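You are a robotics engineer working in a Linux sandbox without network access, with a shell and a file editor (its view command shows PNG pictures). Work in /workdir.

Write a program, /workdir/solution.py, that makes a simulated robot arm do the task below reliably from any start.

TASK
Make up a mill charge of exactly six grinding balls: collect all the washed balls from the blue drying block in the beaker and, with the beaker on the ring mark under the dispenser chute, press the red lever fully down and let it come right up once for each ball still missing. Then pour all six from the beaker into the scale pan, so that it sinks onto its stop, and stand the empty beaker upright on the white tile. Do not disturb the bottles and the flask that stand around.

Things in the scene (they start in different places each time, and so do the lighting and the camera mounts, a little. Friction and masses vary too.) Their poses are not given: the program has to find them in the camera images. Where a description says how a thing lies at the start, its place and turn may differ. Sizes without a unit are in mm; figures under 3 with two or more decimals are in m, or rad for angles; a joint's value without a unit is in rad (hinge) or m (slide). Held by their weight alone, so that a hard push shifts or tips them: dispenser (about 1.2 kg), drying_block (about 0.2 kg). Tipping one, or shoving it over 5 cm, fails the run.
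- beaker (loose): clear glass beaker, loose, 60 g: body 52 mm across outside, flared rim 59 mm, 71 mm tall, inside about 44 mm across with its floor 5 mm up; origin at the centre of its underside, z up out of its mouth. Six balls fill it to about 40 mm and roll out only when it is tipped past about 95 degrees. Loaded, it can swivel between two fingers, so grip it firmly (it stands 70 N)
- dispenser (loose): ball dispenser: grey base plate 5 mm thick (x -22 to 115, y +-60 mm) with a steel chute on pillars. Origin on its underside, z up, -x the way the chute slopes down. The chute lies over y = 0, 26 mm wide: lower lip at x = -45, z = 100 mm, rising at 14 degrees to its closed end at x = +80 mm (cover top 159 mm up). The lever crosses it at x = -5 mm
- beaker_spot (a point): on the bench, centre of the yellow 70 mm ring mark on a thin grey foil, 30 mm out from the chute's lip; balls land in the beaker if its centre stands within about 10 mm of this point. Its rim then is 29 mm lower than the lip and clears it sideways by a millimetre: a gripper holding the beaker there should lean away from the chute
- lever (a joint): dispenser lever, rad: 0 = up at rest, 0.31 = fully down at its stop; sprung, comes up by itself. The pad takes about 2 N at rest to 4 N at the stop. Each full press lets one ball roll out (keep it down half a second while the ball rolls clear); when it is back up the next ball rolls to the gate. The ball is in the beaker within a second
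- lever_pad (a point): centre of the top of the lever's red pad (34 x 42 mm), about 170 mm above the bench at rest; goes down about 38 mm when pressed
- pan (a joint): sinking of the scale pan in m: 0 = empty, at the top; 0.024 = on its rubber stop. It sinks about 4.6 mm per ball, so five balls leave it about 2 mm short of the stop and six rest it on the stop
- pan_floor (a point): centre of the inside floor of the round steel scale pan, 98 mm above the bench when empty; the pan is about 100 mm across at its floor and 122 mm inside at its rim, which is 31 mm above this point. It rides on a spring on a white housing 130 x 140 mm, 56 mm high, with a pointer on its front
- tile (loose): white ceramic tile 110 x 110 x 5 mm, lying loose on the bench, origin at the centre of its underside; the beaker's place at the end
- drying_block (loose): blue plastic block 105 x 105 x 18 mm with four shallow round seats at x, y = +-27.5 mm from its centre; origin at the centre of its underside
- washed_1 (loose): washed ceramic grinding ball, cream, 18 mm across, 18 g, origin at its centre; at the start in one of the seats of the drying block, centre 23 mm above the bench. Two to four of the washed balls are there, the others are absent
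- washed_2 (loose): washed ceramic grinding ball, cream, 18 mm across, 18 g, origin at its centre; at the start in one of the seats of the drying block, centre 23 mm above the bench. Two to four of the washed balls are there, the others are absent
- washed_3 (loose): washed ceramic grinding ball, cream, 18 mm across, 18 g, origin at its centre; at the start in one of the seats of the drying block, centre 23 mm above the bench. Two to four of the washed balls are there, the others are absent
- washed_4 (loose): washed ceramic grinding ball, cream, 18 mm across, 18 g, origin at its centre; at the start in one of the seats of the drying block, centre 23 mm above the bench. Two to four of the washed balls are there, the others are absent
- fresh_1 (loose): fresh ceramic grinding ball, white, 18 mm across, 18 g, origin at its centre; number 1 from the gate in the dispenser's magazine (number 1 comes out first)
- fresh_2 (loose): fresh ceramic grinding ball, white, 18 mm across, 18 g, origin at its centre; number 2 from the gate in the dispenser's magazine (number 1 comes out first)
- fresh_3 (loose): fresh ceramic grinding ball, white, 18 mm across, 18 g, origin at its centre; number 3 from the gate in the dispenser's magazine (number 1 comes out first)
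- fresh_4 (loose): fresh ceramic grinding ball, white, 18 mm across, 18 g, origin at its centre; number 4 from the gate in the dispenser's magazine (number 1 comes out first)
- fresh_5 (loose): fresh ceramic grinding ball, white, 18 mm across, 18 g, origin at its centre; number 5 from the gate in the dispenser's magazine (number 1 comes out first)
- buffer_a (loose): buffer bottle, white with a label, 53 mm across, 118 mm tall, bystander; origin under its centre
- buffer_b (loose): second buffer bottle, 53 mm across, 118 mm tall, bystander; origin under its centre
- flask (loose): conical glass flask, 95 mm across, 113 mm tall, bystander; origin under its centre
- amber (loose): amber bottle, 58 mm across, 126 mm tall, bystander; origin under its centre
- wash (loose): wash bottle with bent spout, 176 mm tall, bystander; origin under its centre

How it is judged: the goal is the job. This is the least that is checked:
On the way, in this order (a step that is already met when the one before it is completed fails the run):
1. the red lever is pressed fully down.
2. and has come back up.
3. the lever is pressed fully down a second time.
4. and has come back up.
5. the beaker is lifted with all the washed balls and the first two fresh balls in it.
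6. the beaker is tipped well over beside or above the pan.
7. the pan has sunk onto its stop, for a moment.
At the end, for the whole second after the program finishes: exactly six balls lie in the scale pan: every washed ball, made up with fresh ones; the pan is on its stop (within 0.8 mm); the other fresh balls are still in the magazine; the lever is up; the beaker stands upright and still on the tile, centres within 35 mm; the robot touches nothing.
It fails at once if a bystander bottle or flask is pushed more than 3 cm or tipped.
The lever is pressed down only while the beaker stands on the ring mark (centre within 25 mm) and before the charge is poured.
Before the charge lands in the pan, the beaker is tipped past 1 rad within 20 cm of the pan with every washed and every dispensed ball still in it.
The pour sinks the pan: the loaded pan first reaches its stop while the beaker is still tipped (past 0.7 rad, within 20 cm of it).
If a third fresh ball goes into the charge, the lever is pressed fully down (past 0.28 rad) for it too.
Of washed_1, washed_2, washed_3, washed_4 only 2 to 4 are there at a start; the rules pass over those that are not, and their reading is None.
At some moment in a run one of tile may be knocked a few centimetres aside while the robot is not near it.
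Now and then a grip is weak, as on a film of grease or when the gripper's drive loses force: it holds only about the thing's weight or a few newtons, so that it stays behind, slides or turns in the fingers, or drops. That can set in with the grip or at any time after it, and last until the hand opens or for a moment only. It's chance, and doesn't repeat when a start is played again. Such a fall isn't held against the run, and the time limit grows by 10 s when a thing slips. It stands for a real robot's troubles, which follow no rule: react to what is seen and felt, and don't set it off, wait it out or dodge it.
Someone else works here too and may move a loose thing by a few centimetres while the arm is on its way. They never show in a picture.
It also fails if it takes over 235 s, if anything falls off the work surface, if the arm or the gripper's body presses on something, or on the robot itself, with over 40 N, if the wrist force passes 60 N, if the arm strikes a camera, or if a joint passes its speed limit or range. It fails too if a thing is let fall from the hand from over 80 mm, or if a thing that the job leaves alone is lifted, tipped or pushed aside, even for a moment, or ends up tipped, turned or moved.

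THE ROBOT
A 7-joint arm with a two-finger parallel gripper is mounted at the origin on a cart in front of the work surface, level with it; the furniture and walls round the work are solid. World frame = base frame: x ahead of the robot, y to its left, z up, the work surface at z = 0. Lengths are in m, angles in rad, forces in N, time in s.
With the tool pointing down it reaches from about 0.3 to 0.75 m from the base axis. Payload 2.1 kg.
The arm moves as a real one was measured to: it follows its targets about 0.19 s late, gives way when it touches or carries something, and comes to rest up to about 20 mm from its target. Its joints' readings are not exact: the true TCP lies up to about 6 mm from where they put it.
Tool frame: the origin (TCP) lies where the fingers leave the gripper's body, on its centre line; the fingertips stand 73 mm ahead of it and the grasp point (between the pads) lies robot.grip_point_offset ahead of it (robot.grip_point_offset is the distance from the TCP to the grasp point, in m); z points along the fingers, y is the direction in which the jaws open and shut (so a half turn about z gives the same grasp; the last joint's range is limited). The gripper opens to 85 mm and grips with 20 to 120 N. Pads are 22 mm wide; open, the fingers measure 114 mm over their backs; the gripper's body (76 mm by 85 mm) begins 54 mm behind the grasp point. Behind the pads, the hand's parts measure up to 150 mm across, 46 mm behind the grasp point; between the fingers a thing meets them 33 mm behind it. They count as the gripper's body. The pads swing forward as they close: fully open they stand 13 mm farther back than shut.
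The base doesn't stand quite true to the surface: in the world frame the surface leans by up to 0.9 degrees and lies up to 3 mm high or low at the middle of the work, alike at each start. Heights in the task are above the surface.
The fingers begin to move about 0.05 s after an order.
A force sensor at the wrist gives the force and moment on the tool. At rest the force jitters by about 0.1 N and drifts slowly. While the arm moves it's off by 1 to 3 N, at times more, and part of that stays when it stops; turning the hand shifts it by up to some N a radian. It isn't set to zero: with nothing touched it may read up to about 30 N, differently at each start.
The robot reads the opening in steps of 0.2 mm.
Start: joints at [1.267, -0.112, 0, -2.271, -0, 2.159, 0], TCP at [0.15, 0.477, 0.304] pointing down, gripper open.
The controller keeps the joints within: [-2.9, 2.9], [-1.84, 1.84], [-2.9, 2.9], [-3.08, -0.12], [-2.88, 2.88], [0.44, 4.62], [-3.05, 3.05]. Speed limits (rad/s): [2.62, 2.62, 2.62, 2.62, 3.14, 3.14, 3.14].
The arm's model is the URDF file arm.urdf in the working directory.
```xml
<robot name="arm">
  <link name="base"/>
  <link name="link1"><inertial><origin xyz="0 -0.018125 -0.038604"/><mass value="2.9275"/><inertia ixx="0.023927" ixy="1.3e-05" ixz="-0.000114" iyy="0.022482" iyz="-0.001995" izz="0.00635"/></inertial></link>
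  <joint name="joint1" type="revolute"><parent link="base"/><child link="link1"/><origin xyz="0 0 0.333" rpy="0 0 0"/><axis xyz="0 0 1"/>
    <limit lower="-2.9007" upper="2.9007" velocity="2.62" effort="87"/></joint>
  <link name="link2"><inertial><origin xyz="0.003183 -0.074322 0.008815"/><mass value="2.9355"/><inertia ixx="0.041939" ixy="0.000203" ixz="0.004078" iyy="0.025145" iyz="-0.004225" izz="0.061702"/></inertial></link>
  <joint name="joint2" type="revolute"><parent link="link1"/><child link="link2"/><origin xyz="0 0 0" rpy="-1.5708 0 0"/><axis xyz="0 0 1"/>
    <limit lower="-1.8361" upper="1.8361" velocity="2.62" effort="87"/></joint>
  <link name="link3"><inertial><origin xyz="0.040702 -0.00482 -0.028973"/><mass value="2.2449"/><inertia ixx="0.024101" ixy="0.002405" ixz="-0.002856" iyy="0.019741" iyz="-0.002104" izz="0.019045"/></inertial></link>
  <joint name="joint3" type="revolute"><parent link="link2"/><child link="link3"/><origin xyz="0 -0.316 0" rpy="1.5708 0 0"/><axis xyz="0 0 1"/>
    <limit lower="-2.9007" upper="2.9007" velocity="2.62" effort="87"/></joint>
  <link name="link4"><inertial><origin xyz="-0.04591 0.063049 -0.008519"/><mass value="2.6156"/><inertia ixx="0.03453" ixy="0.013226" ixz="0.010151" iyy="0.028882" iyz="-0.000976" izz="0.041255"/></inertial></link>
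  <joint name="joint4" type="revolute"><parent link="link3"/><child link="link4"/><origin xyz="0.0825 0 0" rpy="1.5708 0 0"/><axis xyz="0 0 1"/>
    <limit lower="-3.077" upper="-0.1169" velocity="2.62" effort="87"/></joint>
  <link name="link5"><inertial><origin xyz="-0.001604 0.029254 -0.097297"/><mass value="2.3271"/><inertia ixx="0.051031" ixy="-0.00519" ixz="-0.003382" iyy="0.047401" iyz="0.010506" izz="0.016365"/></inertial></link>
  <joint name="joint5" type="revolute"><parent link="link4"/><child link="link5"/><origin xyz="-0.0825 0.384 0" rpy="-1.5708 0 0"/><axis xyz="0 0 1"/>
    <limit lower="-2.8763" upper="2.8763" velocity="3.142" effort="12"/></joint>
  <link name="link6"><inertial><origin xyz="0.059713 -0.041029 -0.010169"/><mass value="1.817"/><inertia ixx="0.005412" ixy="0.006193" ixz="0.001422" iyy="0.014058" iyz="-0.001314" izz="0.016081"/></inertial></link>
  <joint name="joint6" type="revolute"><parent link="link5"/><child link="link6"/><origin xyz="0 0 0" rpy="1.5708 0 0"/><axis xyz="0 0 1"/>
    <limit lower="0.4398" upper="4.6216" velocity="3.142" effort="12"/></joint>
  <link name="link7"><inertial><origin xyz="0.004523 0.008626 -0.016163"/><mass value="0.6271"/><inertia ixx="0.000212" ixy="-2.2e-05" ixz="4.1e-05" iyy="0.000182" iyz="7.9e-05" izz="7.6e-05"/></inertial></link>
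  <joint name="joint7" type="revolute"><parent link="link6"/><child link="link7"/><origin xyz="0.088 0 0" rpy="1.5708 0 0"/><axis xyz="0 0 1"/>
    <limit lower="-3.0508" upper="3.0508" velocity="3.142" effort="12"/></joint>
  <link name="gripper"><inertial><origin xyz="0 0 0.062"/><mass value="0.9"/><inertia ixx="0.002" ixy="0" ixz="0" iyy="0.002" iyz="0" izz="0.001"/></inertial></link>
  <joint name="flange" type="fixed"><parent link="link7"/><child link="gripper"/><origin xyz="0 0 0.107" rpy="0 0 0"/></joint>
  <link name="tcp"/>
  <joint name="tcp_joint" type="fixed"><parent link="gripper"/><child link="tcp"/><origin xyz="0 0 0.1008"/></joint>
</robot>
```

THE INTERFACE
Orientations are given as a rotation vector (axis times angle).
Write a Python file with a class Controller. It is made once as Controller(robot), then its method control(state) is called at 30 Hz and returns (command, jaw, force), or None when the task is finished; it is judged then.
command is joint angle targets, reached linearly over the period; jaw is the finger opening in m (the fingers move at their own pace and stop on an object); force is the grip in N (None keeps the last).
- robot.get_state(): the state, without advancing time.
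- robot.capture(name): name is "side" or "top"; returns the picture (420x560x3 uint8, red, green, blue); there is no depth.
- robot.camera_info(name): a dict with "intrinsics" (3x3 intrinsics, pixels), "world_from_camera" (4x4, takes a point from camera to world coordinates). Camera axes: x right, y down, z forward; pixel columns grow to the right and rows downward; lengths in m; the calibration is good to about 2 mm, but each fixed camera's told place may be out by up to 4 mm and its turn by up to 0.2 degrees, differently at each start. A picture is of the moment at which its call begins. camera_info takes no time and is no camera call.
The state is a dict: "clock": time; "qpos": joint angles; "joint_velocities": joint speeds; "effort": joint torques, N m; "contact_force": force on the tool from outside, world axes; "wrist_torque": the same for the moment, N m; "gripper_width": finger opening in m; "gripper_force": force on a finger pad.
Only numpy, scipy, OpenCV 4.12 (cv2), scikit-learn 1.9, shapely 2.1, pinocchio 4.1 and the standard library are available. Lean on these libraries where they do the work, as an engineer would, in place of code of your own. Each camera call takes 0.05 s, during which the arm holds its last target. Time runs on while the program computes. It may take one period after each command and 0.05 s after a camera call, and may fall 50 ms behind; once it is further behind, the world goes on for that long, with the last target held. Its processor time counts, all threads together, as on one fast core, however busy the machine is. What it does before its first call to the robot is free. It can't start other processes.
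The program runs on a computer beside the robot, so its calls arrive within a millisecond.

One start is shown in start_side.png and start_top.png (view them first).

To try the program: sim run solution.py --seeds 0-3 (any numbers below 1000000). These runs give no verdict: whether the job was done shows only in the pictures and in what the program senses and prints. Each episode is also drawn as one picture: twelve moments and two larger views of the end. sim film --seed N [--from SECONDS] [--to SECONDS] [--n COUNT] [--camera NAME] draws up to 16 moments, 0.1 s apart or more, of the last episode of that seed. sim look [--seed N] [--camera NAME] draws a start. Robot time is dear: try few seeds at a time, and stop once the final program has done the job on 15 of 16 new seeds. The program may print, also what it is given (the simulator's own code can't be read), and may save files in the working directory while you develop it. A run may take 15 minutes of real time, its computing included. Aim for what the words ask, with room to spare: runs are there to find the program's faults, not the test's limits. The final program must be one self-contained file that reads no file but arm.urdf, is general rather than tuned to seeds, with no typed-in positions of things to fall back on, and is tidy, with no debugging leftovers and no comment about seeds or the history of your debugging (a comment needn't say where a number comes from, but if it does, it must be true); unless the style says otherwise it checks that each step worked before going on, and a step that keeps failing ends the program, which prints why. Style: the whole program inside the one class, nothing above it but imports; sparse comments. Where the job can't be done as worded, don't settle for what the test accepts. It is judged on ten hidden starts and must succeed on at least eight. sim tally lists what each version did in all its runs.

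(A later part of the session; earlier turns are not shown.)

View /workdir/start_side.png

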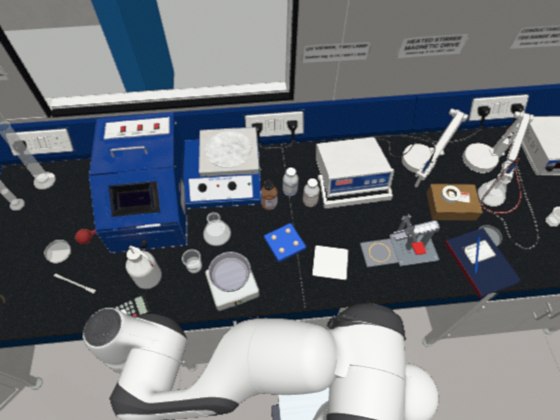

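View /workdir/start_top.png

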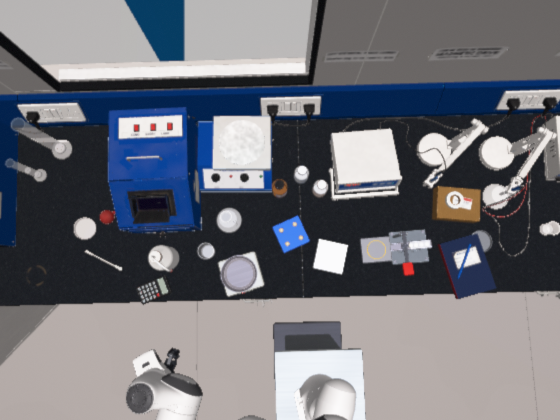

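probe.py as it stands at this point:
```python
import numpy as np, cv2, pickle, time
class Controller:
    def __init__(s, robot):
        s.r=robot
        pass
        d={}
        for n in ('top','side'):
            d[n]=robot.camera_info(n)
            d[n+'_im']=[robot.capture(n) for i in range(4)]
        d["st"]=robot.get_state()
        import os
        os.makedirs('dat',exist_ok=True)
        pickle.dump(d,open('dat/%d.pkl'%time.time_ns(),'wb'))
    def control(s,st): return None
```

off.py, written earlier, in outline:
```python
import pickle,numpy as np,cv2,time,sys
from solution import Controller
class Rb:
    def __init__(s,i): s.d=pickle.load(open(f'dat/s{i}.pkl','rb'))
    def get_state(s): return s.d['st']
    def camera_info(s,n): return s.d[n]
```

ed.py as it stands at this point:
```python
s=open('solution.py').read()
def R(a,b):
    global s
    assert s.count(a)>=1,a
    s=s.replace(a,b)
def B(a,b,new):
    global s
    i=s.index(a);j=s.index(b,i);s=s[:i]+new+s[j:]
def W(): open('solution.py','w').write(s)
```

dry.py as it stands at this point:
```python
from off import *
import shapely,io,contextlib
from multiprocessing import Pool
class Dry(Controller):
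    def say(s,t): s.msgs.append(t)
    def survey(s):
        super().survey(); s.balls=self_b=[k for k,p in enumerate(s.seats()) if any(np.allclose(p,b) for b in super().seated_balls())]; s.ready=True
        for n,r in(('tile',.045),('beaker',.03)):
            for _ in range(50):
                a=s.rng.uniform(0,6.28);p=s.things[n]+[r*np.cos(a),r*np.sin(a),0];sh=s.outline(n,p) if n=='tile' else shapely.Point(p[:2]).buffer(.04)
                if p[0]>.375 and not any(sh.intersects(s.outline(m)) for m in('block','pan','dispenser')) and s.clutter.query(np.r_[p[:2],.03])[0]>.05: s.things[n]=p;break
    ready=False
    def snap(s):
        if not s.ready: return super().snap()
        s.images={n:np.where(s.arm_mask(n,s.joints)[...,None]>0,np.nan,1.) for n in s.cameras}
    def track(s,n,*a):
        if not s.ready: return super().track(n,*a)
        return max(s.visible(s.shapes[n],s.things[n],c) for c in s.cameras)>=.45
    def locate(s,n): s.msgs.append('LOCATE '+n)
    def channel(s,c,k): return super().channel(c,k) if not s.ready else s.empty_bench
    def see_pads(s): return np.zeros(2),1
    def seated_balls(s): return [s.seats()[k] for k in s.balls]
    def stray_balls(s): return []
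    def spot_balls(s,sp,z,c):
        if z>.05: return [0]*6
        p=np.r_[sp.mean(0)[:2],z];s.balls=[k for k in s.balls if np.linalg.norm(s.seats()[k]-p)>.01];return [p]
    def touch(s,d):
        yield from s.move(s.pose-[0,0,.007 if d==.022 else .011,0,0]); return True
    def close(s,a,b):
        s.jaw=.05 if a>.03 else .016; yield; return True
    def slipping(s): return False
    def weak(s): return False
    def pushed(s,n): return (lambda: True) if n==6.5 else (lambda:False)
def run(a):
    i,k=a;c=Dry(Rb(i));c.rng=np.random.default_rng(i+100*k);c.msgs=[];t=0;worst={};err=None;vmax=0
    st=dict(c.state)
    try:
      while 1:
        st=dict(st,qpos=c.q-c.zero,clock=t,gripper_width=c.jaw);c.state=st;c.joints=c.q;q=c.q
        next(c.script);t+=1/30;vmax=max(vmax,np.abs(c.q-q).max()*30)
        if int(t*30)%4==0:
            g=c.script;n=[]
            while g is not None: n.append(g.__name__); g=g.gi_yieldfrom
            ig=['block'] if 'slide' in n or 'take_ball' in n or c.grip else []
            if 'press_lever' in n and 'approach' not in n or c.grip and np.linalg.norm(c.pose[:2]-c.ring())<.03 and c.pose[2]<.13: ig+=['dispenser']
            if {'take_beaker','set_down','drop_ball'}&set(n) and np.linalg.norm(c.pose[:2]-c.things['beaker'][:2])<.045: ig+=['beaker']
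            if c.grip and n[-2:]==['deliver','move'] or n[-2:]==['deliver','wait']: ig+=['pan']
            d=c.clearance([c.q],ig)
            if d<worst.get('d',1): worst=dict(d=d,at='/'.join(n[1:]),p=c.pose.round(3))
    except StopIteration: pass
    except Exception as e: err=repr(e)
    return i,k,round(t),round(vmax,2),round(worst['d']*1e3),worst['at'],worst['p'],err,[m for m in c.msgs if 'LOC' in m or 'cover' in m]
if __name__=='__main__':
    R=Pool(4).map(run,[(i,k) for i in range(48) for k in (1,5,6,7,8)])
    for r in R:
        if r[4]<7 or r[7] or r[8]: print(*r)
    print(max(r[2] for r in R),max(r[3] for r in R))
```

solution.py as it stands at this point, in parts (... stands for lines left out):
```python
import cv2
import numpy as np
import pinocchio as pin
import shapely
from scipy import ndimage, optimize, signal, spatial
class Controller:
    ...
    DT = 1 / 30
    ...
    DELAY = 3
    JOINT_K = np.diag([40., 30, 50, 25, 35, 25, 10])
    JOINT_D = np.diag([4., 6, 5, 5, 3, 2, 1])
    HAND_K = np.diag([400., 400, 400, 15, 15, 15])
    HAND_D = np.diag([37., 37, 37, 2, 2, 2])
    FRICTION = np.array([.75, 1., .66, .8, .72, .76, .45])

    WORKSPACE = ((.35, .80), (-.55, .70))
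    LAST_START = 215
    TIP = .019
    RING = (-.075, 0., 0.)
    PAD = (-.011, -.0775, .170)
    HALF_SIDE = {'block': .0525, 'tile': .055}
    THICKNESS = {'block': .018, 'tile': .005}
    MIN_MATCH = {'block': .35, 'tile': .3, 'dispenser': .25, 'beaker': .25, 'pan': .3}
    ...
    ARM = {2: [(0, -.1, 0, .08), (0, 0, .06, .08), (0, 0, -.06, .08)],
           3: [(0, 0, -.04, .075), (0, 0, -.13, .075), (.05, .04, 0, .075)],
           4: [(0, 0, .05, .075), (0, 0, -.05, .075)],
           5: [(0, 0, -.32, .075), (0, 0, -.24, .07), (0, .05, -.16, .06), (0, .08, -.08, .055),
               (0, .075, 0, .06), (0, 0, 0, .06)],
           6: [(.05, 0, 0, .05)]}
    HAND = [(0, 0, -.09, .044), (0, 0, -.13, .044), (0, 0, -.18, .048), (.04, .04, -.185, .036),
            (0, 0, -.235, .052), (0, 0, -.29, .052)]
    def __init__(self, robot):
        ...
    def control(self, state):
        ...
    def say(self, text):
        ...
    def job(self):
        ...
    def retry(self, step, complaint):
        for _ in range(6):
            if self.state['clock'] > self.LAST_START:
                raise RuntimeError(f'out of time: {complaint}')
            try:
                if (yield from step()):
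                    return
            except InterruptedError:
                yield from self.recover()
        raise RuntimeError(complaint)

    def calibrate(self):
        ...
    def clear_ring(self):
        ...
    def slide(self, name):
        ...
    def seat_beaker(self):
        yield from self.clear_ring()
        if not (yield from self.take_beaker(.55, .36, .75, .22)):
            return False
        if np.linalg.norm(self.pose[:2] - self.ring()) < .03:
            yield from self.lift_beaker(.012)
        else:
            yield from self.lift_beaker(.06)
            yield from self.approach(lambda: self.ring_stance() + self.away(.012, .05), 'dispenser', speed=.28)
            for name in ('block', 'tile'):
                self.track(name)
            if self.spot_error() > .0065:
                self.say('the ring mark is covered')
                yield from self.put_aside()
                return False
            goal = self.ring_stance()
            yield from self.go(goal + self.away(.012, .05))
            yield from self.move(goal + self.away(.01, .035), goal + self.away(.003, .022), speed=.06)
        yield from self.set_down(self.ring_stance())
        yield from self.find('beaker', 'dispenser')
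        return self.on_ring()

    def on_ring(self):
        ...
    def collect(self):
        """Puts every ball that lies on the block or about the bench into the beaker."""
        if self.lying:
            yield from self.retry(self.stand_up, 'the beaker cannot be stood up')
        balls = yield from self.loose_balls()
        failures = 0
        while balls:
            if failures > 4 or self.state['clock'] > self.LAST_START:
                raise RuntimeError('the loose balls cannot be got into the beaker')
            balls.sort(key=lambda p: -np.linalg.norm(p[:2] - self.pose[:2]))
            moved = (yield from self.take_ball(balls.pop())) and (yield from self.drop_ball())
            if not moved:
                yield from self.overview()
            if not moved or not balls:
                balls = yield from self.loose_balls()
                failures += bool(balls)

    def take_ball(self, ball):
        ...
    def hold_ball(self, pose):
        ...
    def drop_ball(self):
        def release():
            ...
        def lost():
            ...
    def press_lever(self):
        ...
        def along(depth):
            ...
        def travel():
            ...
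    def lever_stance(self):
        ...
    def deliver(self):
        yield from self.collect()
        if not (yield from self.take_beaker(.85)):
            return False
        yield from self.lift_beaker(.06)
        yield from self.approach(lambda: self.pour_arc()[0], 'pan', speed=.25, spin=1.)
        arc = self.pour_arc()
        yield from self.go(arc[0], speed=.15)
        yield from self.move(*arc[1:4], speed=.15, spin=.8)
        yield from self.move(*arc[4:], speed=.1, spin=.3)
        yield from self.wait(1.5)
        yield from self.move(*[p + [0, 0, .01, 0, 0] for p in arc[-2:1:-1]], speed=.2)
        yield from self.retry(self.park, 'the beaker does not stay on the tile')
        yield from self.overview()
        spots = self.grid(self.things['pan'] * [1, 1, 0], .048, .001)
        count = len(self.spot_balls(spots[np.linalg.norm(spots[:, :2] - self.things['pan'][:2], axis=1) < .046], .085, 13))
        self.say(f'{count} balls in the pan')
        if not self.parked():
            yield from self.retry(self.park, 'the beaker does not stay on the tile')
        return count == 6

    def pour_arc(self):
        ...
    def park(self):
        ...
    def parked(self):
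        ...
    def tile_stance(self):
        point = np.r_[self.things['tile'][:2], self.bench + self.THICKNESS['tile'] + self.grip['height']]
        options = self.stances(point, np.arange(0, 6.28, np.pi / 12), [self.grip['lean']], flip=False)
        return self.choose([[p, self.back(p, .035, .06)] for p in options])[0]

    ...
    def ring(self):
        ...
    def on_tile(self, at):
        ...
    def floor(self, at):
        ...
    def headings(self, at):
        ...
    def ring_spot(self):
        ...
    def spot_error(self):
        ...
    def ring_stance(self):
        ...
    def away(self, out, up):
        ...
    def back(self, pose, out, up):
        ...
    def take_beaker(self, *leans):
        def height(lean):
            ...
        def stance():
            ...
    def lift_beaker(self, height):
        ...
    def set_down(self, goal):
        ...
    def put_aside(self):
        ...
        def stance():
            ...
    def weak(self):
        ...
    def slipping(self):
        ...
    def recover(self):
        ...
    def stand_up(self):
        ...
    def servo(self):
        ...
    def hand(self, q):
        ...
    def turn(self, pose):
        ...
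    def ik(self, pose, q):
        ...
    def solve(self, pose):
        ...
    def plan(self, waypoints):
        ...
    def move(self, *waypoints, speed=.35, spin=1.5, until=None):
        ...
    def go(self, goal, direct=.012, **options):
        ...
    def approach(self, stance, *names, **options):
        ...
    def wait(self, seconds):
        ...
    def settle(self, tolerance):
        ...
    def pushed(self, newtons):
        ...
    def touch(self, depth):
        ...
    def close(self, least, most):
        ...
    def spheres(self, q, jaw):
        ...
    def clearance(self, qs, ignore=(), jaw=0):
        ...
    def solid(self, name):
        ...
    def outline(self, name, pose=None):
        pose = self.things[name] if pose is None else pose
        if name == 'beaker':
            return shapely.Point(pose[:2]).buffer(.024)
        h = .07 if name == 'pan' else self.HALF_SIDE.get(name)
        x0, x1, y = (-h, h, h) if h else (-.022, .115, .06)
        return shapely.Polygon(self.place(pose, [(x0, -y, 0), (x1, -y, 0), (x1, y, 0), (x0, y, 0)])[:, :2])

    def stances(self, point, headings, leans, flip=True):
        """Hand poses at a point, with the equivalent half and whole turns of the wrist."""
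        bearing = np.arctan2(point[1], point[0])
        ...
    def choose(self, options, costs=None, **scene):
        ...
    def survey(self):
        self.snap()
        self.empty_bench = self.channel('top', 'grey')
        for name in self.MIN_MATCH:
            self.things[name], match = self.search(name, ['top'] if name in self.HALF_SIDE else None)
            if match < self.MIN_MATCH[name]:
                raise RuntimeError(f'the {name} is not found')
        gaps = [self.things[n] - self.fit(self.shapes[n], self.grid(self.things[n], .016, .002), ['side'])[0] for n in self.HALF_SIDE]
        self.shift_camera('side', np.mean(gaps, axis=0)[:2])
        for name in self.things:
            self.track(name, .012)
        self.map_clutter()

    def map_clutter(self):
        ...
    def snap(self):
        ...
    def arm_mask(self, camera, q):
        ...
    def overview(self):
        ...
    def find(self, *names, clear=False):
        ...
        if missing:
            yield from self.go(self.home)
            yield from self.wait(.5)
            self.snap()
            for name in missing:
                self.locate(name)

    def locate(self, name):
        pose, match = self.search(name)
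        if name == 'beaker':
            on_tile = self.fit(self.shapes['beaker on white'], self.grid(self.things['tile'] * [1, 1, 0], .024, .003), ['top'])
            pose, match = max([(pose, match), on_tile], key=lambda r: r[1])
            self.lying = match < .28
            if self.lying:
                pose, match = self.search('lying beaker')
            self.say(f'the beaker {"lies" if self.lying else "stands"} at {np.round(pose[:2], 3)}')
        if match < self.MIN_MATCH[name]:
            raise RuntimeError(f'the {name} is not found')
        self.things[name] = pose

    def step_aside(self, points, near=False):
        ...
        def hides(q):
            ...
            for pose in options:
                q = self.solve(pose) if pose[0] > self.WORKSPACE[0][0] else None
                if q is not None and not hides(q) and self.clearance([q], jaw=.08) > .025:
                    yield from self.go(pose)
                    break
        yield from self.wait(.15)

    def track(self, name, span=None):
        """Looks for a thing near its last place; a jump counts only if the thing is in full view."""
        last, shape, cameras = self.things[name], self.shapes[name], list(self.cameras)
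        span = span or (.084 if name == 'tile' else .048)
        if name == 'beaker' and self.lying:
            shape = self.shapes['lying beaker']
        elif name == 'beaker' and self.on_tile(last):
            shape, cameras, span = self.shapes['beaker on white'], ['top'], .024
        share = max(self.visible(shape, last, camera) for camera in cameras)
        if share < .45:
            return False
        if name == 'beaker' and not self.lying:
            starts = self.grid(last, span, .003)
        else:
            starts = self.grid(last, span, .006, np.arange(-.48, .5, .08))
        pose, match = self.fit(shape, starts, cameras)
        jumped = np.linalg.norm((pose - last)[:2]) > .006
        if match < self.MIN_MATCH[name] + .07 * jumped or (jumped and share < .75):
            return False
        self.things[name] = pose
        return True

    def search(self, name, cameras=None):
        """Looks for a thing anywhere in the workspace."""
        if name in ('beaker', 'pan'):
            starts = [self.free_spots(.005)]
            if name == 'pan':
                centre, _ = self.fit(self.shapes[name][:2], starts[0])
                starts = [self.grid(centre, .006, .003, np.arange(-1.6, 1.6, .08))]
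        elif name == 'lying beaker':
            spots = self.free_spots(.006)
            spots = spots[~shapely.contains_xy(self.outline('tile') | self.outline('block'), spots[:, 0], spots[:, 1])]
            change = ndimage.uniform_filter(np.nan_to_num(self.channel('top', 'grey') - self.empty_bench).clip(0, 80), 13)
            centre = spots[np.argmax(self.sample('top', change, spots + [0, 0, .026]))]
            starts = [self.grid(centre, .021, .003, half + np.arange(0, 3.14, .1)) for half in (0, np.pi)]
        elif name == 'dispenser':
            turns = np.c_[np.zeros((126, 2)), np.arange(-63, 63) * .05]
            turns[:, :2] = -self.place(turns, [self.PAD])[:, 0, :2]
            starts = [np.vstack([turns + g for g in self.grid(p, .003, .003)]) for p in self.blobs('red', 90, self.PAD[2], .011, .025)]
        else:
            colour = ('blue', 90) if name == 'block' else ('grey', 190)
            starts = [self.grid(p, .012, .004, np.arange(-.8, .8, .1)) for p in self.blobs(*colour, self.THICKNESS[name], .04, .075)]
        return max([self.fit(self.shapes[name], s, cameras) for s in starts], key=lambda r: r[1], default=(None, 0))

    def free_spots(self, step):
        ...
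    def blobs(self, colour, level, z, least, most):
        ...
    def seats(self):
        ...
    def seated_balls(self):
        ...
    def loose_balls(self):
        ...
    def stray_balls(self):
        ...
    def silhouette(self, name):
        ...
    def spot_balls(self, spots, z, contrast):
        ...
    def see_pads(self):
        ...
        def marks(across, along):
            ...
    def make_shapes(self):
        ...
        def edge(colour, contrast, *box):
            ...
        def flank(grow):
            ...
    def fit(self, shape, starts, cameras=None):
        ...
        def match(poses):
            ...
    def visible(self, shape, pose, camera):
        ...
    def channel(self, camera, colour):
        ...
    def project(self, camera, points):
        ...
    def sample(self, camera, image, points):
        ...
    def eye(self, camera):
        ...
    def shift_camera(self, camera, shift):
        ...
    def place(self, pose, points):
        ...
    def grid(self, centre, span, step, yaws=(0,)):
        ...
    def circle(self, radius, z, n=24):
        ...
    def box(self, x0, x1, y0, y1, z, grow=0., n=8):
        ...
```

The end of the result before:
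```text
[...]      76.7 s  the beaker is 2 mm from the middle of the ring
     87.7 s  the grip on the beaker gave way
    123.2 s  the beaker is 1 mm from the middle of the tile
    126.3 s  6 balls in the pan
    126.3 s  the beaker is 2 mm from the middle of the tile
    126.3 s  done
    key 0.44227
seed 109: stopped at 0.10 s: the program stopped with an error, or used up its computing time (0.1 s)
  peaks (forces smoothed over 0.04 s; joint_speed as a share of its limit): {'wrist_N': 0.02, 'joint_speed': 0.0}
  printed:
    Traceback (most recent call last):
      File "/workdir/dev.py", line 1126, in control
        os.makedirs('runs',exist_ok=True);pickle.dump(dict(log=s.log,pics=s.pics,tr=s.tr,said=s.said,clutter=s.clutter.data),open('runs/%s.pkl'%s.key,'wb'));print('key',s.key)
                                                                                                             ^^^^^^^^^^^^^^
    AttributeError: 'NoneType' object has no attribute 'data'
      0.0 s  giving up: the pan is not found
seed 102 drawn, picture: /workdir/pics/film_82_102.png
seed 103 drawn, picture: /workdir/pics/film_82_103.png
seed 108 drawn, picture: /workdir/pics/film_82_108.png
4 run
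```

```bash
cd /workdir; sim run probe.py --seeds 109 >/dev/null; mv $(ls dat/1??????????*.pkl) dat/s48.pkl; sed -i 's/range(4)/range(1)/' probe.py; sim run probe.py --seeds 300-379 >/dev/null; python - <<'E'
import glob,os
for i,f in enumerate(sorted(glob.glob('dat/1*.pkl'))): os.rename(f,f'dat/s{49+i}.pkl')
E
cat > off5.py <<'E'
from off import *
from multiprocessing import Pool
def f(i):
    c=Controller(Rb(i));M={};se=c.search
    def spy(n,*a):
        r=se(n,*a);M[n]=round(float(r[1]),2);return r
    c.search=spy
    try: c.survey();e=''
    except Exception as x: e=repr(x)
    T={}
    if not e:
        for n in c.things: T[n]=round(float(c.fit(c.shapes[n],c.grid(c.things[n],.002,.002))[1]),2)
    return i,M,T,e,(len(c.seated_balls()) if not e else 0),c.things
if __name__=='__main__':
    R=Pool(4).map(f,range(129))
    for n in('block','tile','dispenser','beaker','pan'): print(n,sorted((r[1][n],r[0]) for r in R if n in r[1])[:6],sorted((r[2][n],r[0]) for r in R if n in r[2])[:4])
    print([(r[0],r[3]) for r in R if r[3]],np.bincount([r[4] for r in R]))
    for n in('block','tile','dispenser','beaker','pan'): A=np.array([r[5][n] for r in R if not r[3]]);print(n,A.min(0).round(2),A.max(0).round(2))
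    bad=[i for _,i in sorted((r[1].get('pan',0),r[0]) for r in R)[:4]]
    cv2.imwrite('z0.png',cv2.resize(np.vstack([np.hstack([Rb(i).capture(n)[190:320,130:400] for n in('top','side')]) for i in bad])[...,::-1],None,fx=2.6,fy=2.6,interpolation=cv2.INTER_CUBIC));print(bad)
E
OMP_NUM_THREADS=1 python off5.py
```

View /workdir/z0.png

```text
block [(0.6, 67), (0.61, 51), (0.61, 69), (0.61, 88), (0.62, 64), (0.62, 82)] [(0.53, 116), (0.55, 82), (0.56, 8), (0.56, 69)]
tile [(0.58, 56), (0.61, 13), (0.61, 64), (0.61, 119), (0.62, 49), (0.62, 103)] [(0.54, 13), (0.56, 44), (0.61, 119), (0.62, 38)]
dispenser [(0.24, 87), (0.25, 21), (0.26, 24), (0.27, 114), (0.28, 28), (0.28, 48)] [(0.37, 24), (0.39, 28), (0.41, 55), (0.43, 21)]
beaker [(0.35, 1), (0.35, 26), (0.35, 53), (0.35, 54), (0.35, 109), (0.35, 114)] [(0.49, 120), (0.52, 55), (0.53, 90), (0.54, 97)]
pan [(0.22, 108), (0.23, 48), (0.23, 114), (0.31, 101), (0.34, 109), (0.37, 23)] [(0.4, 120), (0.41, 116), (0.44, 103), (0.45, 20)]
[(48, "RuntimeError('the pan is not found')"), (87, "RuntimeError('the dispenser is not found')"), (108, "RuntimeError('the pan is not found')"), (114, "RuntimeError('the pan is not found')")] [ 4  0 40 40 45]
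block [ 0.48 -0.14 -0.66] [0.66 0.15 0.61]
tile [ 0.41 -0.13 -0.74] [0.57 0.16 0.72]
dispenser [ 0.42 -0.35 -1.76] [ 0.62 -0.17 -1.39]
beaker [0.38 0.26 0.  ] [0.6  0.52 0.  ]
pan [ 0.42  0.1  -0.33] [0.62 0.34 0.33]
[87, 108, 48, 114]
```

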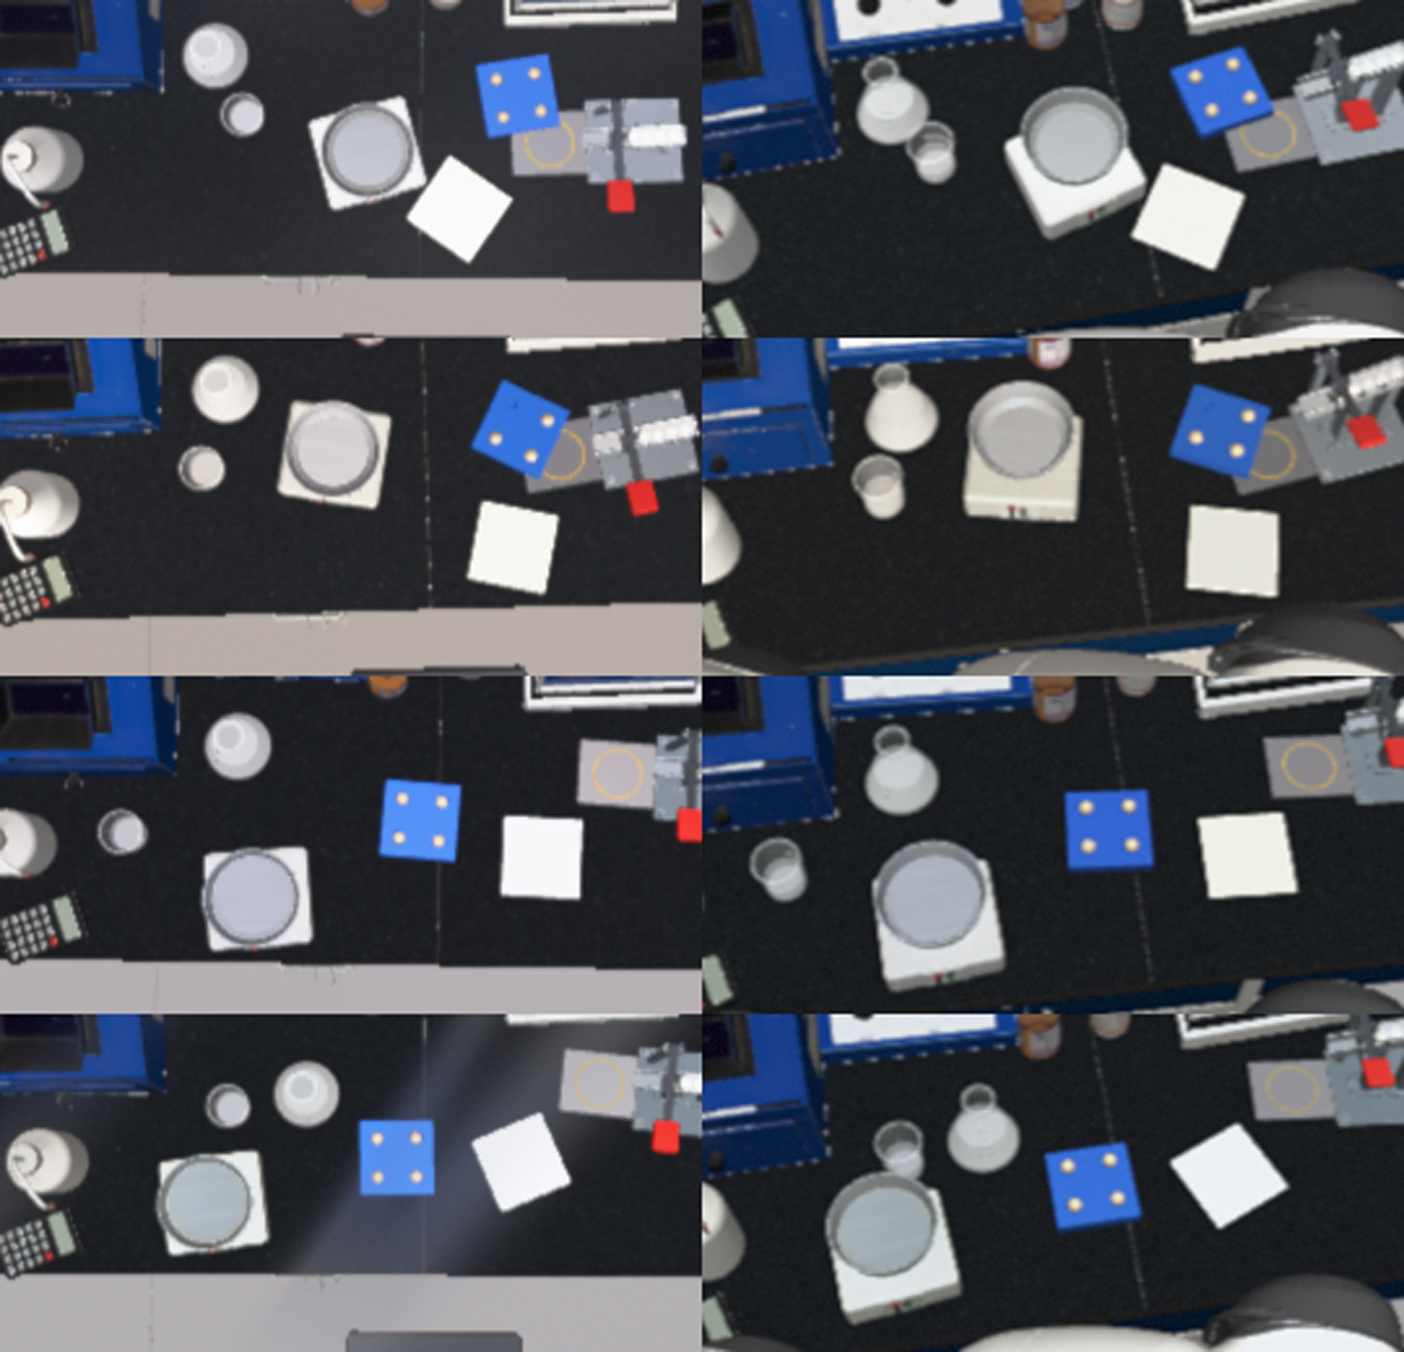

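```bash
cd /workdir; python - <<'E'
from ed import *
B("        for name in self.MIN_MATCH:\n            self.things[name], match","        self.map_clutter()",'''        for name in ('block', 'tile'):
            self.locate(name, ['top'])
        gaps = [pose - self.fit(self.shapes[name], self.grid(pose, .016, .002), ['side'])[0] for name, pose in self.things.items()]
        self.shift_camera('side', np.mean(gaps, axis=0)[:2])
        for name in ('dispenser', 'pan', 'beaker'):
            self.locate(name)
''')
R("    def locate(self, name):\n        pose, match = self.search(name)\n","    def locate(self, name, cameras=None):\n        pose, match = self.search(name, cameras)\n")
R("""            self.say(f'the beaker {"lies" if self.lying else "stands"} at {np.round(pose[:2], 3)}')
""","""                self.say('the beaker is not seen standing')
""")
B("        if name in ('beaker', 'pan'):\n            starts","        elif name == 'lying beaker'","""        if name == 'beaker':
            starts = [self.free_spots(.004)]
        elif name == 'pan':
            spots, starts = self.free_spots(.005), []
            for _ in range(3):
                centre, _ = self.fit(self.shapes[name][:2], spots, ['top'])
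                spots = spots[np.linalg.norm(spots - centre, axis=1) > .03]
                starts.append(self.grid(centre, .006, .003, np.arange(-1.6, 1.6, .08)))
""")
R("def track(self, name, span=None):","def track(self, name):")
R("span = span or (.084 if name == 'tile' else .048)","span = .084 if name == 'tile' else .048")
W()
E
OMP_NUM_THREADS=1 python off5.py; sed -i "s/    def locate(s,n): s.msgs.append('LOCATE '+n)/    def locate(s,n,*a): s.msgs.append('LOCATE '+n) if s.ready else super().locate(n,*a)/; s/for i in range(48) for k in (1,5,6,7,8)/for i in range(48,129) for k in (1,2)/" dry.py; OMP_NUM_THREADS=1 python dry.py
```

```text
block [(0.6, 67), (0.61, 51), (0.61, 69), (0.61, 88), (0.62, 64), (0.62, 82)] [(0.53, 116), (0.55, 82), (0.56, 8), (0.56, 69)]
tile [(0.58, 56), (0.61, 13), (0.61, 64), (0.61, 119), (0.62, 49), (0.62, 103)] [(0.54, 13), (0.56, 44), (0.61, 119), (0.62, 38)]
dispenser [(0.37, 24), (0.39, 28), (0.41, 55), (0.43, 21), (0.44, 89), (0.46, 72)] [(0.37, 24), (0.39, 28), (0.41, 55), (0.43, 21)]
beaker [(0.49, 120), (0.52, 55), (0.53, 90), (0.54, 97), (0.55, 65), (0.56, 20)] [(0.49, 120), (0.52, 55), (0.53, 90), (0.54, 97)]
pan [(0.38, 108), (0.4, 120), (0.41, 116), (0.44, 103), (0.45, 20), (0.46, 127)] [(0.38, 108), (0.4, 120), (0.41, 116), (0.44, 103)]
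[] [ 0  0 40 41 48]
block [ 0.48 -0.14 -0.66] [0.66 0.15 0.6 ]
tile [ 0.41 -0.13 -0.74] [0.57 0.16 0.72]
dispenser [ 0.42 -0.35 -1.76] [ 0.62 -0.17 -1.39]
beaker [0.38 0.26 0.  ] [0.6  0.52 0.  ]
pan [ 0.42  0.1  -0.33] [0.62 0.34 0.3 ]
[108, 120, 116, 103]
49 2 95 1.9 5 retry/deliver/retry/park/set_down/wait [ 0.432 -0.032  0.06   0.785 -0.85 ] None []
62 1 96 1.9 5 retry/deliver/go/move [ 0.587  0.367  0.206 -1.312  0.45 ] None []
62 2 95 1.9 5 retry/deliver/approach/find/wait [ 0.587  0.367  0.206 -1.312  0.45 ] None []
88 1 101 1.9 6 retry/seat_beaker/lift_beaker/move [ 0.519  0.34   0.077 -1.571  0.36 ] None []
90 2 90 1.9 -6 retry/seat_beaker/take_beaker/move [ 0.494  0.299  0.102 -2.094 -0.55 ] None []
91 1 96 1.9 5 retry/deliver/approach/find/wait [ 0.58   0.365  0.206  1.736 -0.45 ] None []
91 2 94 1.9 5 retry/deliver/approach/go/move [ 0.58   0.365  0.206  1.736 -0.45 ] None []
96 1 96 1.9 -6 retry/deliver/retry/park/approach/go/move [ 0.491 -0.146  0.184 -1.571  0.849] None []
109 1 97 1.9 2 collect/take_ball/move [ 0.679 -0.04   0.054 -1.571  0.   ] None []
109 2 97 1.9 2 collect/take_ball/move [ 0.679 -0.04   0.064 -1.571  0.   ] None []
119 1 101 1.9 5 retry/deliver/retry/park/set_down/wait [ 0.405 -0.085  0.065  0.785 -0.85 ] None []
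119 2 102 1.9 1 retry/deliver/retry/park/set_down/wait [ 0.484 -0.012  0.065  0.262 -0.85 ] None []
120 1 88 1.9 -8 retry/seat_beaker/take_beaker/move [ 0.551  0.287  0.083 -1.833 -0.55 ] None []
128 2 90 1.9 5 retry/seat_beaker/take_beaker/approach/go/move [ 0.565  0.366  0.145 -1.309  0.55 ] None []
105 1.9
```

```bash
cd /workdir; python - <<'E'
from ed import *
R("return self.choose([[p, self.back(p, .035, .06)] for p in options])[0]","return self.choose([[p, self.back(p, .035, .06), p + [0, 0, .07, 0, 0], p + [0, 0, .13, 0, 0]] for p in options])[0]")
R("""            if self.state['clock'] > self.LAST_START:
                raise RuntimeError(f'out of time: {complaint}')
""","")
R("failures > 4 or self.state['clock'] > self.LAST_START","failures > 4")
R("LAST_START = 215","LAST_REPOUR = 195")
R("        return count == 6\n","        if count > 6 or (count < 6 and self.state['clock'] > self.LAST_REPOUR):\n            raise RuntimeError(f'{count} balls are seen in the pan, not six')\n        return count == 6\n")
W()
E
sed -i "s/for i in range(48,129) for k in (1,2)/for i in (49,96,119,90,120,19,3) for k in (1,2,6)/" dry.py; OMP_NUM_THREADS=1 python dry.py; awk 'length>135' solution.py | wc -l; sed -n '/# ---- looking/,/def see_pads/p' solution.py; sim run solution.py --seeds 1000-1007 | grep -v 'went down\|middle of the ring'
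```

```text
49 2 95 1.9 5 retry/deliver/retry/park/set_down/wait [ 0.432 -0.032  0.06   0.785 -0.85 ] None []
96 1 96 1.9 -6 retry/deliver/retry/park/approach/go/move [ 0.491 -0.146  0.184 -1.571  0.849] None []
119 1 101 1.9 5 retry/deliver/retry/park/set_down/wait [ 0.405 -0.085  0.065  0.785 -0.85 ] None []
119 2 102 1.9 1 retry/deliver/retry/park/set_down/wait [ 0.484 -0.012  0.065  0.262 -0.85 ] None []
119 6 102 1.9 3 retry/deliver/retry/park/set_down/wait [ 0.407 -0.082  0.065  0.785 -0.85 ] None []
90 2 90 1.9 -6 retry/seat_beaker/take_beaker/move [ 0.494  0.299  0.102 -2.094 -0.55 ] None []
120 1 88 1.9 -8 retry/seat_beaker/take_beaker/move [ 0.551  0.287  0.083 -1.833 -0.55 ] None []
120 6 87 1.9 0 retry/seat_beaker/take_beaker/move [ 0.543  0.281  0.092 -1.309 -0.55 ] None []
3 2 104 1.9 0 retry/seat_beaker/take_beaker/move [0.543 0.504 0.074 1.047 0.75 ] None []
3 6 97 1.9 2 retry/seat_beaker/take_beaker/go/move [0.547 0.489 0.192 0.785 0.359] None []
104 1.9
1
    # ---- looking

    def survey(self):
        self.snap()
        self.empty_bench = self.channel('top', 'grey')
        for name in ('block', 'tile'):
            self.locate(name, ['top'])
        gaps = [pose - self.fit(self.shapes[name], self.grid(pose, .016, .002), ['side'])[0] for name, pose in self.things.items()]
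        self.shift_camera('side', np.mean(gaps, axis=0)[:2])
        for name in ('dispenser', 'pan', 'beaker'):
            self.locate(name)
        self.map_clutter()

    def map_clutter(self):
        """The visual hull of whatever stands on the dark bench besides the known things."""
        masks, white = {}, {}
        for name, image in self.images.items():
            light = np.nan_to_num(image.max(2), nan=255)
            bench = ndimage.grey_opening(ndimage.median_filter(light, 3), 41).clip(0, 85)
            mask = (light > bench + 28) | (np.ptp(image, axis=2) > 20)
            mask |= ndimage.binary_dilation(self.channel(name, 'yellow') > 30, iterations=3) & (light < 150)
            masks[name], white[name] = np.uint8(ndimage.binary_fill_holes(mask)), image.min(2) > 130
        masks['top'][np.isnan(self.images['top'][..., 0])] = 0
        for name, pose in self.things.items():
            base = {'dispenser': self.box(-.13, .12, -.066, .066, 0, .004), 'pan': self.circle(.1, .03),
                    'beaker': self.circle(.028, 0)}.get(name, self.box(-.06, .06, -.06, .06, 0, .006))
            pixels = self.project('top', self.place(pose, np.vstack([base, self.solid(name)])))
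            hull = cv2.convexHull(pixels.round().astype(np.int32))
            cv2.fillConvexPoly(masks['top'], hull, 0)
            cv2.polylines(masks['top'], [hull], True, 0, 3)
        bulky = cv2.morphologyEx(masks['top'], cv2.MORPH_OPEN, np.ones((5, 5)))
        white['top'] &= masks['top'] > ndimage.maximum_filter(bulky, 3)
        white['side'] = ndimage.maximum_filter(white['side'], 3)
        masks['top'] = bulky
        (x0, x1), (y0, y1) = self.WORKSPACE
        axes = np.arange(x0 + .02, x1 + .1, .006), np.arange(y0, y1, .006), np.arange(.005, .26, .01)
        cells = np.stack(np.meshgrid(*axes, indexing='ij'), -1)
        full, thin = (np.all([self.sample(name, np.float32(m), cells) > .5 for name, m in views.items()], axis=0)
                      for views in (masks, white))
        full = np.logical_and.accumulate(full, axis=2)
        # Small footprints are bottles, at most 176 mm tall; thin white shapes that high are a spout.
        labels, _ = ndimage.label(full[..., 0])
        full &= (np.bincount(labels.ravel())[labels] > 350)[..., None] | (cells[..., 2] < .18)
        full |= thin & (abs(cells[..., 2] - .15) < .03)
        self.clutter = spatial.cKDTree(cells[full & ~ndimage.binary_erosion(full)])

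    def snap(self):
        """Takes both pictures and blanks the arm out of them."""
        self.images = {}
        for name in self.cameras:
            image = self.robot.capture(name).astype(np.float32)
            image[self.arm_mask(name, self.joints) > 0] = np.nan
            self.images[name] = image

    def arm_mask(self, camera, q):
        balls = self.spheres(q, self.state['gripper_width'])
        depth = balls[:, :3] @ self.cameras[camera][2, :3] + self.cameras[camera][2, 3]
        focal = np.linalg.norm(np.cross(self.cameras[camera][0, :3], self.cameras[camera][2, :3]))
        mask = np.zeros((420, 560), np.uint8)
        for centre, radius in zip(self.project(camera, balls[:, :3]), 1.08 * focal * balls[:, 3] / depth):
            cv2.circle(mask, centre.round().astype(int).tolist(), int(radius + .5), 1, -1)
        return mask

    def overview(self):
        if np.abs(self.pose - self.home).max() > .01:
            yield from self.go(self.home)
        yield from self.find(*self.things)

    def find(self, *names, clear=False):
        """Updates where things are, moving the arm out of the view if it must."""
        missing = names
        if not clear:
            yield from self.wait(.15)
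            self.snap()
            missing = [name for name in names if not self.track(name)]
        if missing:
            points = [self.place(self.things[name], 1.15 * part[2][-1]) for name in missing for part in self.shapes[name]]
            yield from self.step_aside(np.vstack(points))
            self.snap()
            missing = [name for name in missing if not self.track(name)]
        if missing:
            yield from self.go(self.home)
            yield from self.wait(.5)
            self.snap()
            for name in missing:
                self.locate(name)

    def locate(self, name, cameras=None):
        pose, match = self.search(name, cameras)
        if name == 'beaker':
            on_tile = self.fit(self.shapes['beaker on white'], self.grid(self.things['tile'] * [1, 1, 0], .024, .003), ['top'])
            pose, match = max([(pose, match), on_tile], key=lambda r: r[1])
            self.lying = match < .28
            if self.lying:
                pose, match = self.search('lying beaker')
                self.say('the beaker is not seen standing')
        if match < self.MIN_MATCH[name]:
            raise RuntimeError(f'the {name} is not found')
        self.things[name] = pose

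    def step_aside(self, points, near=False):
        """Moves to a pose close by from which the top camera sees the points."""
        def hides(q):
            return self.sample('top', self.arm_mask('top', q).astype(np.float32), points).max() > 0

        if hides(self.joints) or (near and np.linalg.norm(points.mean(0)[:2] - self.pose[:2]) > .2):
            centre = points.mean(0)[:2]
            options = [np.r_[centre + r * np.array([np.cos(a), np.sin(a)]), z, self.pose[3], self.pose[4] * bool(self.grip)]
                       for r in (.07, .1, .13, .16, .2, .25, .3) for a in np.arange(0, 6.28, np.pi / 6) for z in (.14, .24)]
            options.sort(key=lambda p: np.linalg.norm(p[:3] - self.pose[:3]) + np.linalg.norm(p[:2] - centre) + p[2] / 2)
            for pose in options:
                q = self.solve(pose) if pose[0] > self.WORKSPACE[0][0] else None
                if q is not None and not hides(q) and self.clearance([q], jaw=.08) > .025:
                    yield from self.go(pose)
                    break
        yield from self.wait(.15)

    def track(self, name):
        """Looks for a thing near its last place; a jump counts only if the thing is in full view."""
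        last, shape, cameras = self.things[name], self.shapes[name], list(self.cameras)
        span = .084 if name == 'tile' else .048
        if name == 'beaker' and self.lying:
            shape = self.shapes['lying beaker']
        elif name == 'beaker' and self.on_tile(last):
            shape, cameras, span = self.shapes['beaker on white'], ['top'], .024
        share = max(self.visible(shape, last, camera) for camera in cameras)
        if share < .45:
            return False
        if name == 'beaker' and not self.lying:
            starts = self.grid(last, span, .003)
        else:
            starts = self.grid(last, span, .006, np.arange(-.48, .5, .08))
        pose, match = self.fit(shape, starts, cameras)
        jumped = np.linalg.norm((pose - last)[:2]) > .006
        if match < self.MIN_MATCH[name] + .07 * jumped or (jumped and share < .75):
            return False
        self.things[name] = pose
        return True

    def search(self, name, cameras=None):
        """Looks for a thing anywhere in the workspace."""
        if name == 'beaker':
            starts = [self.free_spots(.004)]
        elif name == 'pan':
            spots, starts = self.free_spots(.005), []
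            for _ in range(3):
                centre, _ = self.fit(self.shapes[name][:2], spots, ['top'])
                spots = spots[np.linalg.norm(spots - centre, axis=1) > .03]
                starts.append(self.grid(centre, .006, .003, np.arange(-1.6, 1.6, .08)))
        elif name == 'lying beaker':
            spots = self.free_spots(.006)
            spots = spots[~shapely.contains_xy(self.outline('tile') | self.outline('block'), spots[:, 0], spots[:, 1])]
            change = ndimage.uniform_filter(np.nan_to_num(self.channel('top', 'grey') - self.empty_bench).clip(0, 80), 13)
            centre = spots[np.argmax(self.sample('top', change, spots + [0, 0, .026]))]
            starts = [self.grid(centre, .021, .003, half + np.arange(0, 3.14, .1)) for half in (0, np.pi)]
        elif name == 'dispenser':
            turns = np.c_[np.zeros((126, 2)), np.arange(-63, 63) * .05]
            turns[:, :2] = -self.place(turns, [self.PAD])[:, 0, :2]
            starts = [np.vstack([turns + g for g in self.grid(p, .003, .003)]) for p in self.blobs('red', 90, self.PAD[2], .011, .025)]
        else:
            colour = ('blue', 90) if name == 'block' else ('grey', 190)
            starts = [self.grid(p, .012, .004, np.arange(-.8, .8, .1)) for p in self.blobs(*colour, self.THICKNESS[name], .04, .075)]
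        return max([self.fit(self.shapes[name], s, cameras) for s in starts], key=lambda r: r[1], default=(None, 0))

    def free_spots(self, step):
        (x0, x1), (y0, y1) = self.WORKSPACE
        spots = np.stack(np.meshgrid(np.arange(x0, x1, step), np.arange(y0, y1, step), 0.), -1).reshape(-1, 3)
        return spots if self.clutter is None else spots[self.clutter.query(spots, distance_upper_bound=.02)[0] > .012]

    def blobs(self, colour, level, z, least, most):
        """Centres of the patches of a colour whose inscribed circle has the given radius."""
        (x0, x1), (y0, y1) = self.WORKSPACE
        cells = np.stack(np.meshgrid(np.arange(x0 - .08, x1, .003), np.arange(y0, y1, .003), z, indexing='ij'), -1)[:, :, 0]
        patches = ndimage.binary_fill_holes(self.sample('top', self.channel('top', colour), cells) > level)
        depth = .003 * ndimage.distance_transform_edt(patches)
        labels, n = ndimage.label((depth == ndimage.maximum_filter(depth, 15)) & (depth > least) & (depth < most), np.ones((3, 3)))
        return [cells[labels == i + 1].mean(0) * [1, 1, 0] for i in range(n)]

    def seats(self):
        return self.place(self.things['block'], [(x, y, .023) for x in (-.0275, .0275) for y in (-.0275, .0275)])

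    def seated_balls(self):
        return [p for p in self.seats() if self.sample('top', self.channel('top', 'blue'), p + self.circle(.003, 0, 6)).mean() < 40]

    def loose_balls(self):
        yield from self.find('block', clear=True)
        if self.stray_balls():
            yield from self.overview()
        # A glint that has twice not been felt between the fingers is no ball.
        strays = [p for p in self.stray_balls() if sum(np.linalg.norm(p - m) < .004 for m in self.missed) < 2]
        for ball in strays:
            ball[2] += self.THICKNESS['block'] * self.outline('block').contains(shapely.Point(ball[:2]))
            self.say(f'a stray ball lies at {np.round(ball[:2], 3)}')
        return self.seated_balls() + strays

    def stray_balls(self):
        """Balls that have newly appeared on the bench."""
        spots = self.free_spots(.002)
        change = np.abs(self.channel('top', 'grey') - self.empty_bench)
        spots = spots[self.sample('top', change, spots + [0, 0, .009]) > 15]
        known = [self.silhouette(name).buffer(.004) for name in ('pan', 'dispenser', 'beaker')]
        known += [shapely.MultiPoint(points).buffer(.012) for points in (self.seats()[:, :2], self.outline('tile').exterior.coords)]
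        balls = self.spot_balls(spots[~shapely.contains_xy(shapely.union_all(known), spots[:, 0], spots[:, 1])], .009, 27)
        grey = self.channel('top', 'grey')
        rings = [[self.sample('top', grey, ball + self.circle(r, 0, 12)) for r in (.002, .005, .013)] for ball in balls]
        return [ball for ball, (core, inner, outer) in zip(balls, rings) if inner.min() > .4 * core.mean() + .6 * outer.min()]

    def silhouette(self, name):
        """The piece of bench that a thing hides from the top camera."""
        points, eye = self.place(self.things[name], self.solid(name)), self.eye('top')
        points = eye + (points - eye) * eye[2] / (eye[2] - points[:, 2:])
        return (shapely.MultiPoint(points[:, :2]) | self.outline(name)).convex_hull

    def spot_balls(self, spots, z, contrast):
        """The spots, best first, where the top camera sees a small round highlight."""
        red = self.images['top'][..., 0]
        core, edge = (self.sample('top', red, self.place(spots, self.circle(r, z, 12))) for r in (.002, .009))
        shine = np.nan_to_num(core.mean(1) - np.quantile(edge, .75, axis=1)) * (core.mean(1) > edge.max(1) + contrast - 20)
        found = []
        while shine.max(initial=0) > contrast:
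            best = spots[np.argmax(shine)]
            found.append(np.r_[best[:2], z])
            shine[np.linalg.norm(spots - best, axis=1) < .013] = 0
        return found

    def see_pads(self):
seed 1000: ran (108.25 s, 3.15 s of it while the program computed)
  peaks (forces smoothed over 0.04 s; joint_speed as a share of its limit): {'wrist_N': 7.95, 'joint_speed': 0.63}; upsets: ['beaker was moved 30 mm at 2.8 s', 'tile knocked at 46.2 s']
  printed:
      0.0 s  3 washed balls on the block
     10.4 s  hand and camera agree to 0.2 mm
    103.5 s  the beaker is 7 mm from the middle of the tile
    106.6 s  6 balls in the pan
    106.6 s  the beaker is 6 mm from the middle of the tile
    106.6 s  done
seed 1001: ran (101.13 s, 3.5 s of it while the program computed)
  peaks (forces smoothed over 0.04 s; joint_speed as a share of its limit): {'wrist_N': 8.13, 'joint_speed': 0.63}; upsets: ['beaker was moved 31 mm at 12.5 s', 'tile knocked at 34.8 s']
  printed:
      0.0 s  2 washed balls on the block
     10.2 s  hand and camera agree to 0.5 mm
     96.5 s  the beaker is 5 mm from the middle of the tile
     99.5 s  6 balls in the pan
     99.5 s  the beaker is 6 mm from the middle of the tile
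     99.5 s  done
seed 1002: ran (105.56 s, 3.26 s of it while the program computed)
  peaks (forces smoothed over 0.04 s; joint_speed as a share of its limit): {'wrist_N': 8.4, 'joint_speed': 0.63}; upsets: ['tile knocked at 40.2 s']
  printed:
      0.0 s  3 washed balls on the block
     10.4 s  hand and camera agree to 0.5 mm
    101.4 s  the beaker is 3 mm from the middle of the tile
    103.9 s  6 balls in the pan
    103.9 s  the beaker is 3 mm from the middle of the tile
    103.9 s  done
seed 1003: ran (124.49 s, 3.32 s of it while the program computed)
  peaks (forces smoothed over 0.04 s; joint_speed as a share of its limit): {'wrist_N': 8.55, 'joint_speed': 0.63}; upsets: ['beaker was moved 34 mm at 3.2 s', 'tile knocked at 27.9 s']
  printed:
      0.0 s  3 washed balls on the block
     10.0 s  hand and camera agree to 0.8 mm
     18.1 s  slid the block 34 mm off the ring mark
    119.8 s  the beaker is 5 mm from the middle of the tile
    122.8 s  6 balls in the pan
    122.8 s  the beaker is 6 mm from the middle of the tile
    122.8 s  done
seed 1004: ran (142.62 s, 3.99 s of it while the program computed)
  peaks (forces smoothed over 0.04 s; joint_speed as a share of its limit): {'wrist_N': 8.14, 'joint_speed': 0.64}; upsets: ['beaker was moved 32 mm at 3.0 s', 'tile knocked at 35.1 s']
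  printed:
      0.0 s  3 washed balls on the block
      9.4 s  hand and camera agree to 0.4 mm
     51.0 s  the grip on the ball gave way
    112.9 s  the beaker is 7 mm from the middle of the tile
    115.9 s  5 balls in the pan
    115.9 s  the beaker is 7 mm from the middle of the tile
    137.6 s  the beaker is 2 mm from the middle of the tile
    140.9 s  6 balls in the pan
    140.9 s  the beaker is 2 mm from the middle of the tile
    140.9 s  done
seed 1005: ran (112.56 s, 2.73 s of it while the program computed)
  peaks (forces smoothed over 0.04 s; joint_speed as a share of its limit): {'wrist_N': 8.54, 'joint_speed': 0.63}
  printed:
      0.0 s  2 washed balls on the block
      9.8 s  hand and camera agree to 0.8 mm
    107.5 s  the beaker is 8 mm from the middle of the tile
    110.9 s  6 balls in the pan
    110.9 s  the beaker is 8 mm from the middle of the tile
    110.9 s  done
seed 1006: ran (109.34 s, 2.77 s of it while the program computed)
  peaks (forces smoothed over 0.04 s; joint_speed as a share of its limit): {'wrist_N': 7.99, 'joint_speed': 0.63}; upsets: ['beaker was moved 27 mm at 3.1 s', 'tile knocked at 20.9 s']
  printed:
      0.0 s  3 washed balls on the block
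     10.2 s  hand and camera agree to 0.2 mm
    104.7 s  the beaker is 4 mm from the middle of the tile
    107.7 s  6 balls in the pan
    107.7 s  the beaker is 4 mm from the middle of the tile
    107.7 s  done
seed 1007: ran (110.25 s, 3.58 s of it while the program computed)
  peaks (forces smoothed over 0.04 s; joint_speed as a share of its limit): {'wrist_N': 8.03, 'joint_speed': 0.63}; upsets: ['beaker was moved 19 mm at 3.6 s', 'tile knocked at 21.0 s']
  printed:
      0.0 s  3 washed balls on the block
     10.2 s  hand and camera agree to 0.4 mm
    105.4 s  the beaker is 3 mm from the middle of the tile
    108.5 s  6 balls in the pan
    108.5 s  the beaker is 3 mm from the middle of the tile
    108.5 s  done
seed 1000 drawn, picture: /workdir/pics/film_171_1000.png
seed 1001 drawn, picture: /workdir/pics/film_171_1001.png
seed 1002 drawn, picture: /workdir/pics/film_171_1002.png
seed 1003 drawn, picture: /workdir/pics/film_171_1003.png
seed 1004 drawn, picture: /workdir/pics/film_171_1004.png
seed 1005 drawn, picture: /workdir/pics/film_171_1005.png
seed 1006 drawn, picture: /workdir/pics/film_171_1006.png
seed 1007 drawn, picture: /workdir/pics/film_171_1007.png
8 run
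```

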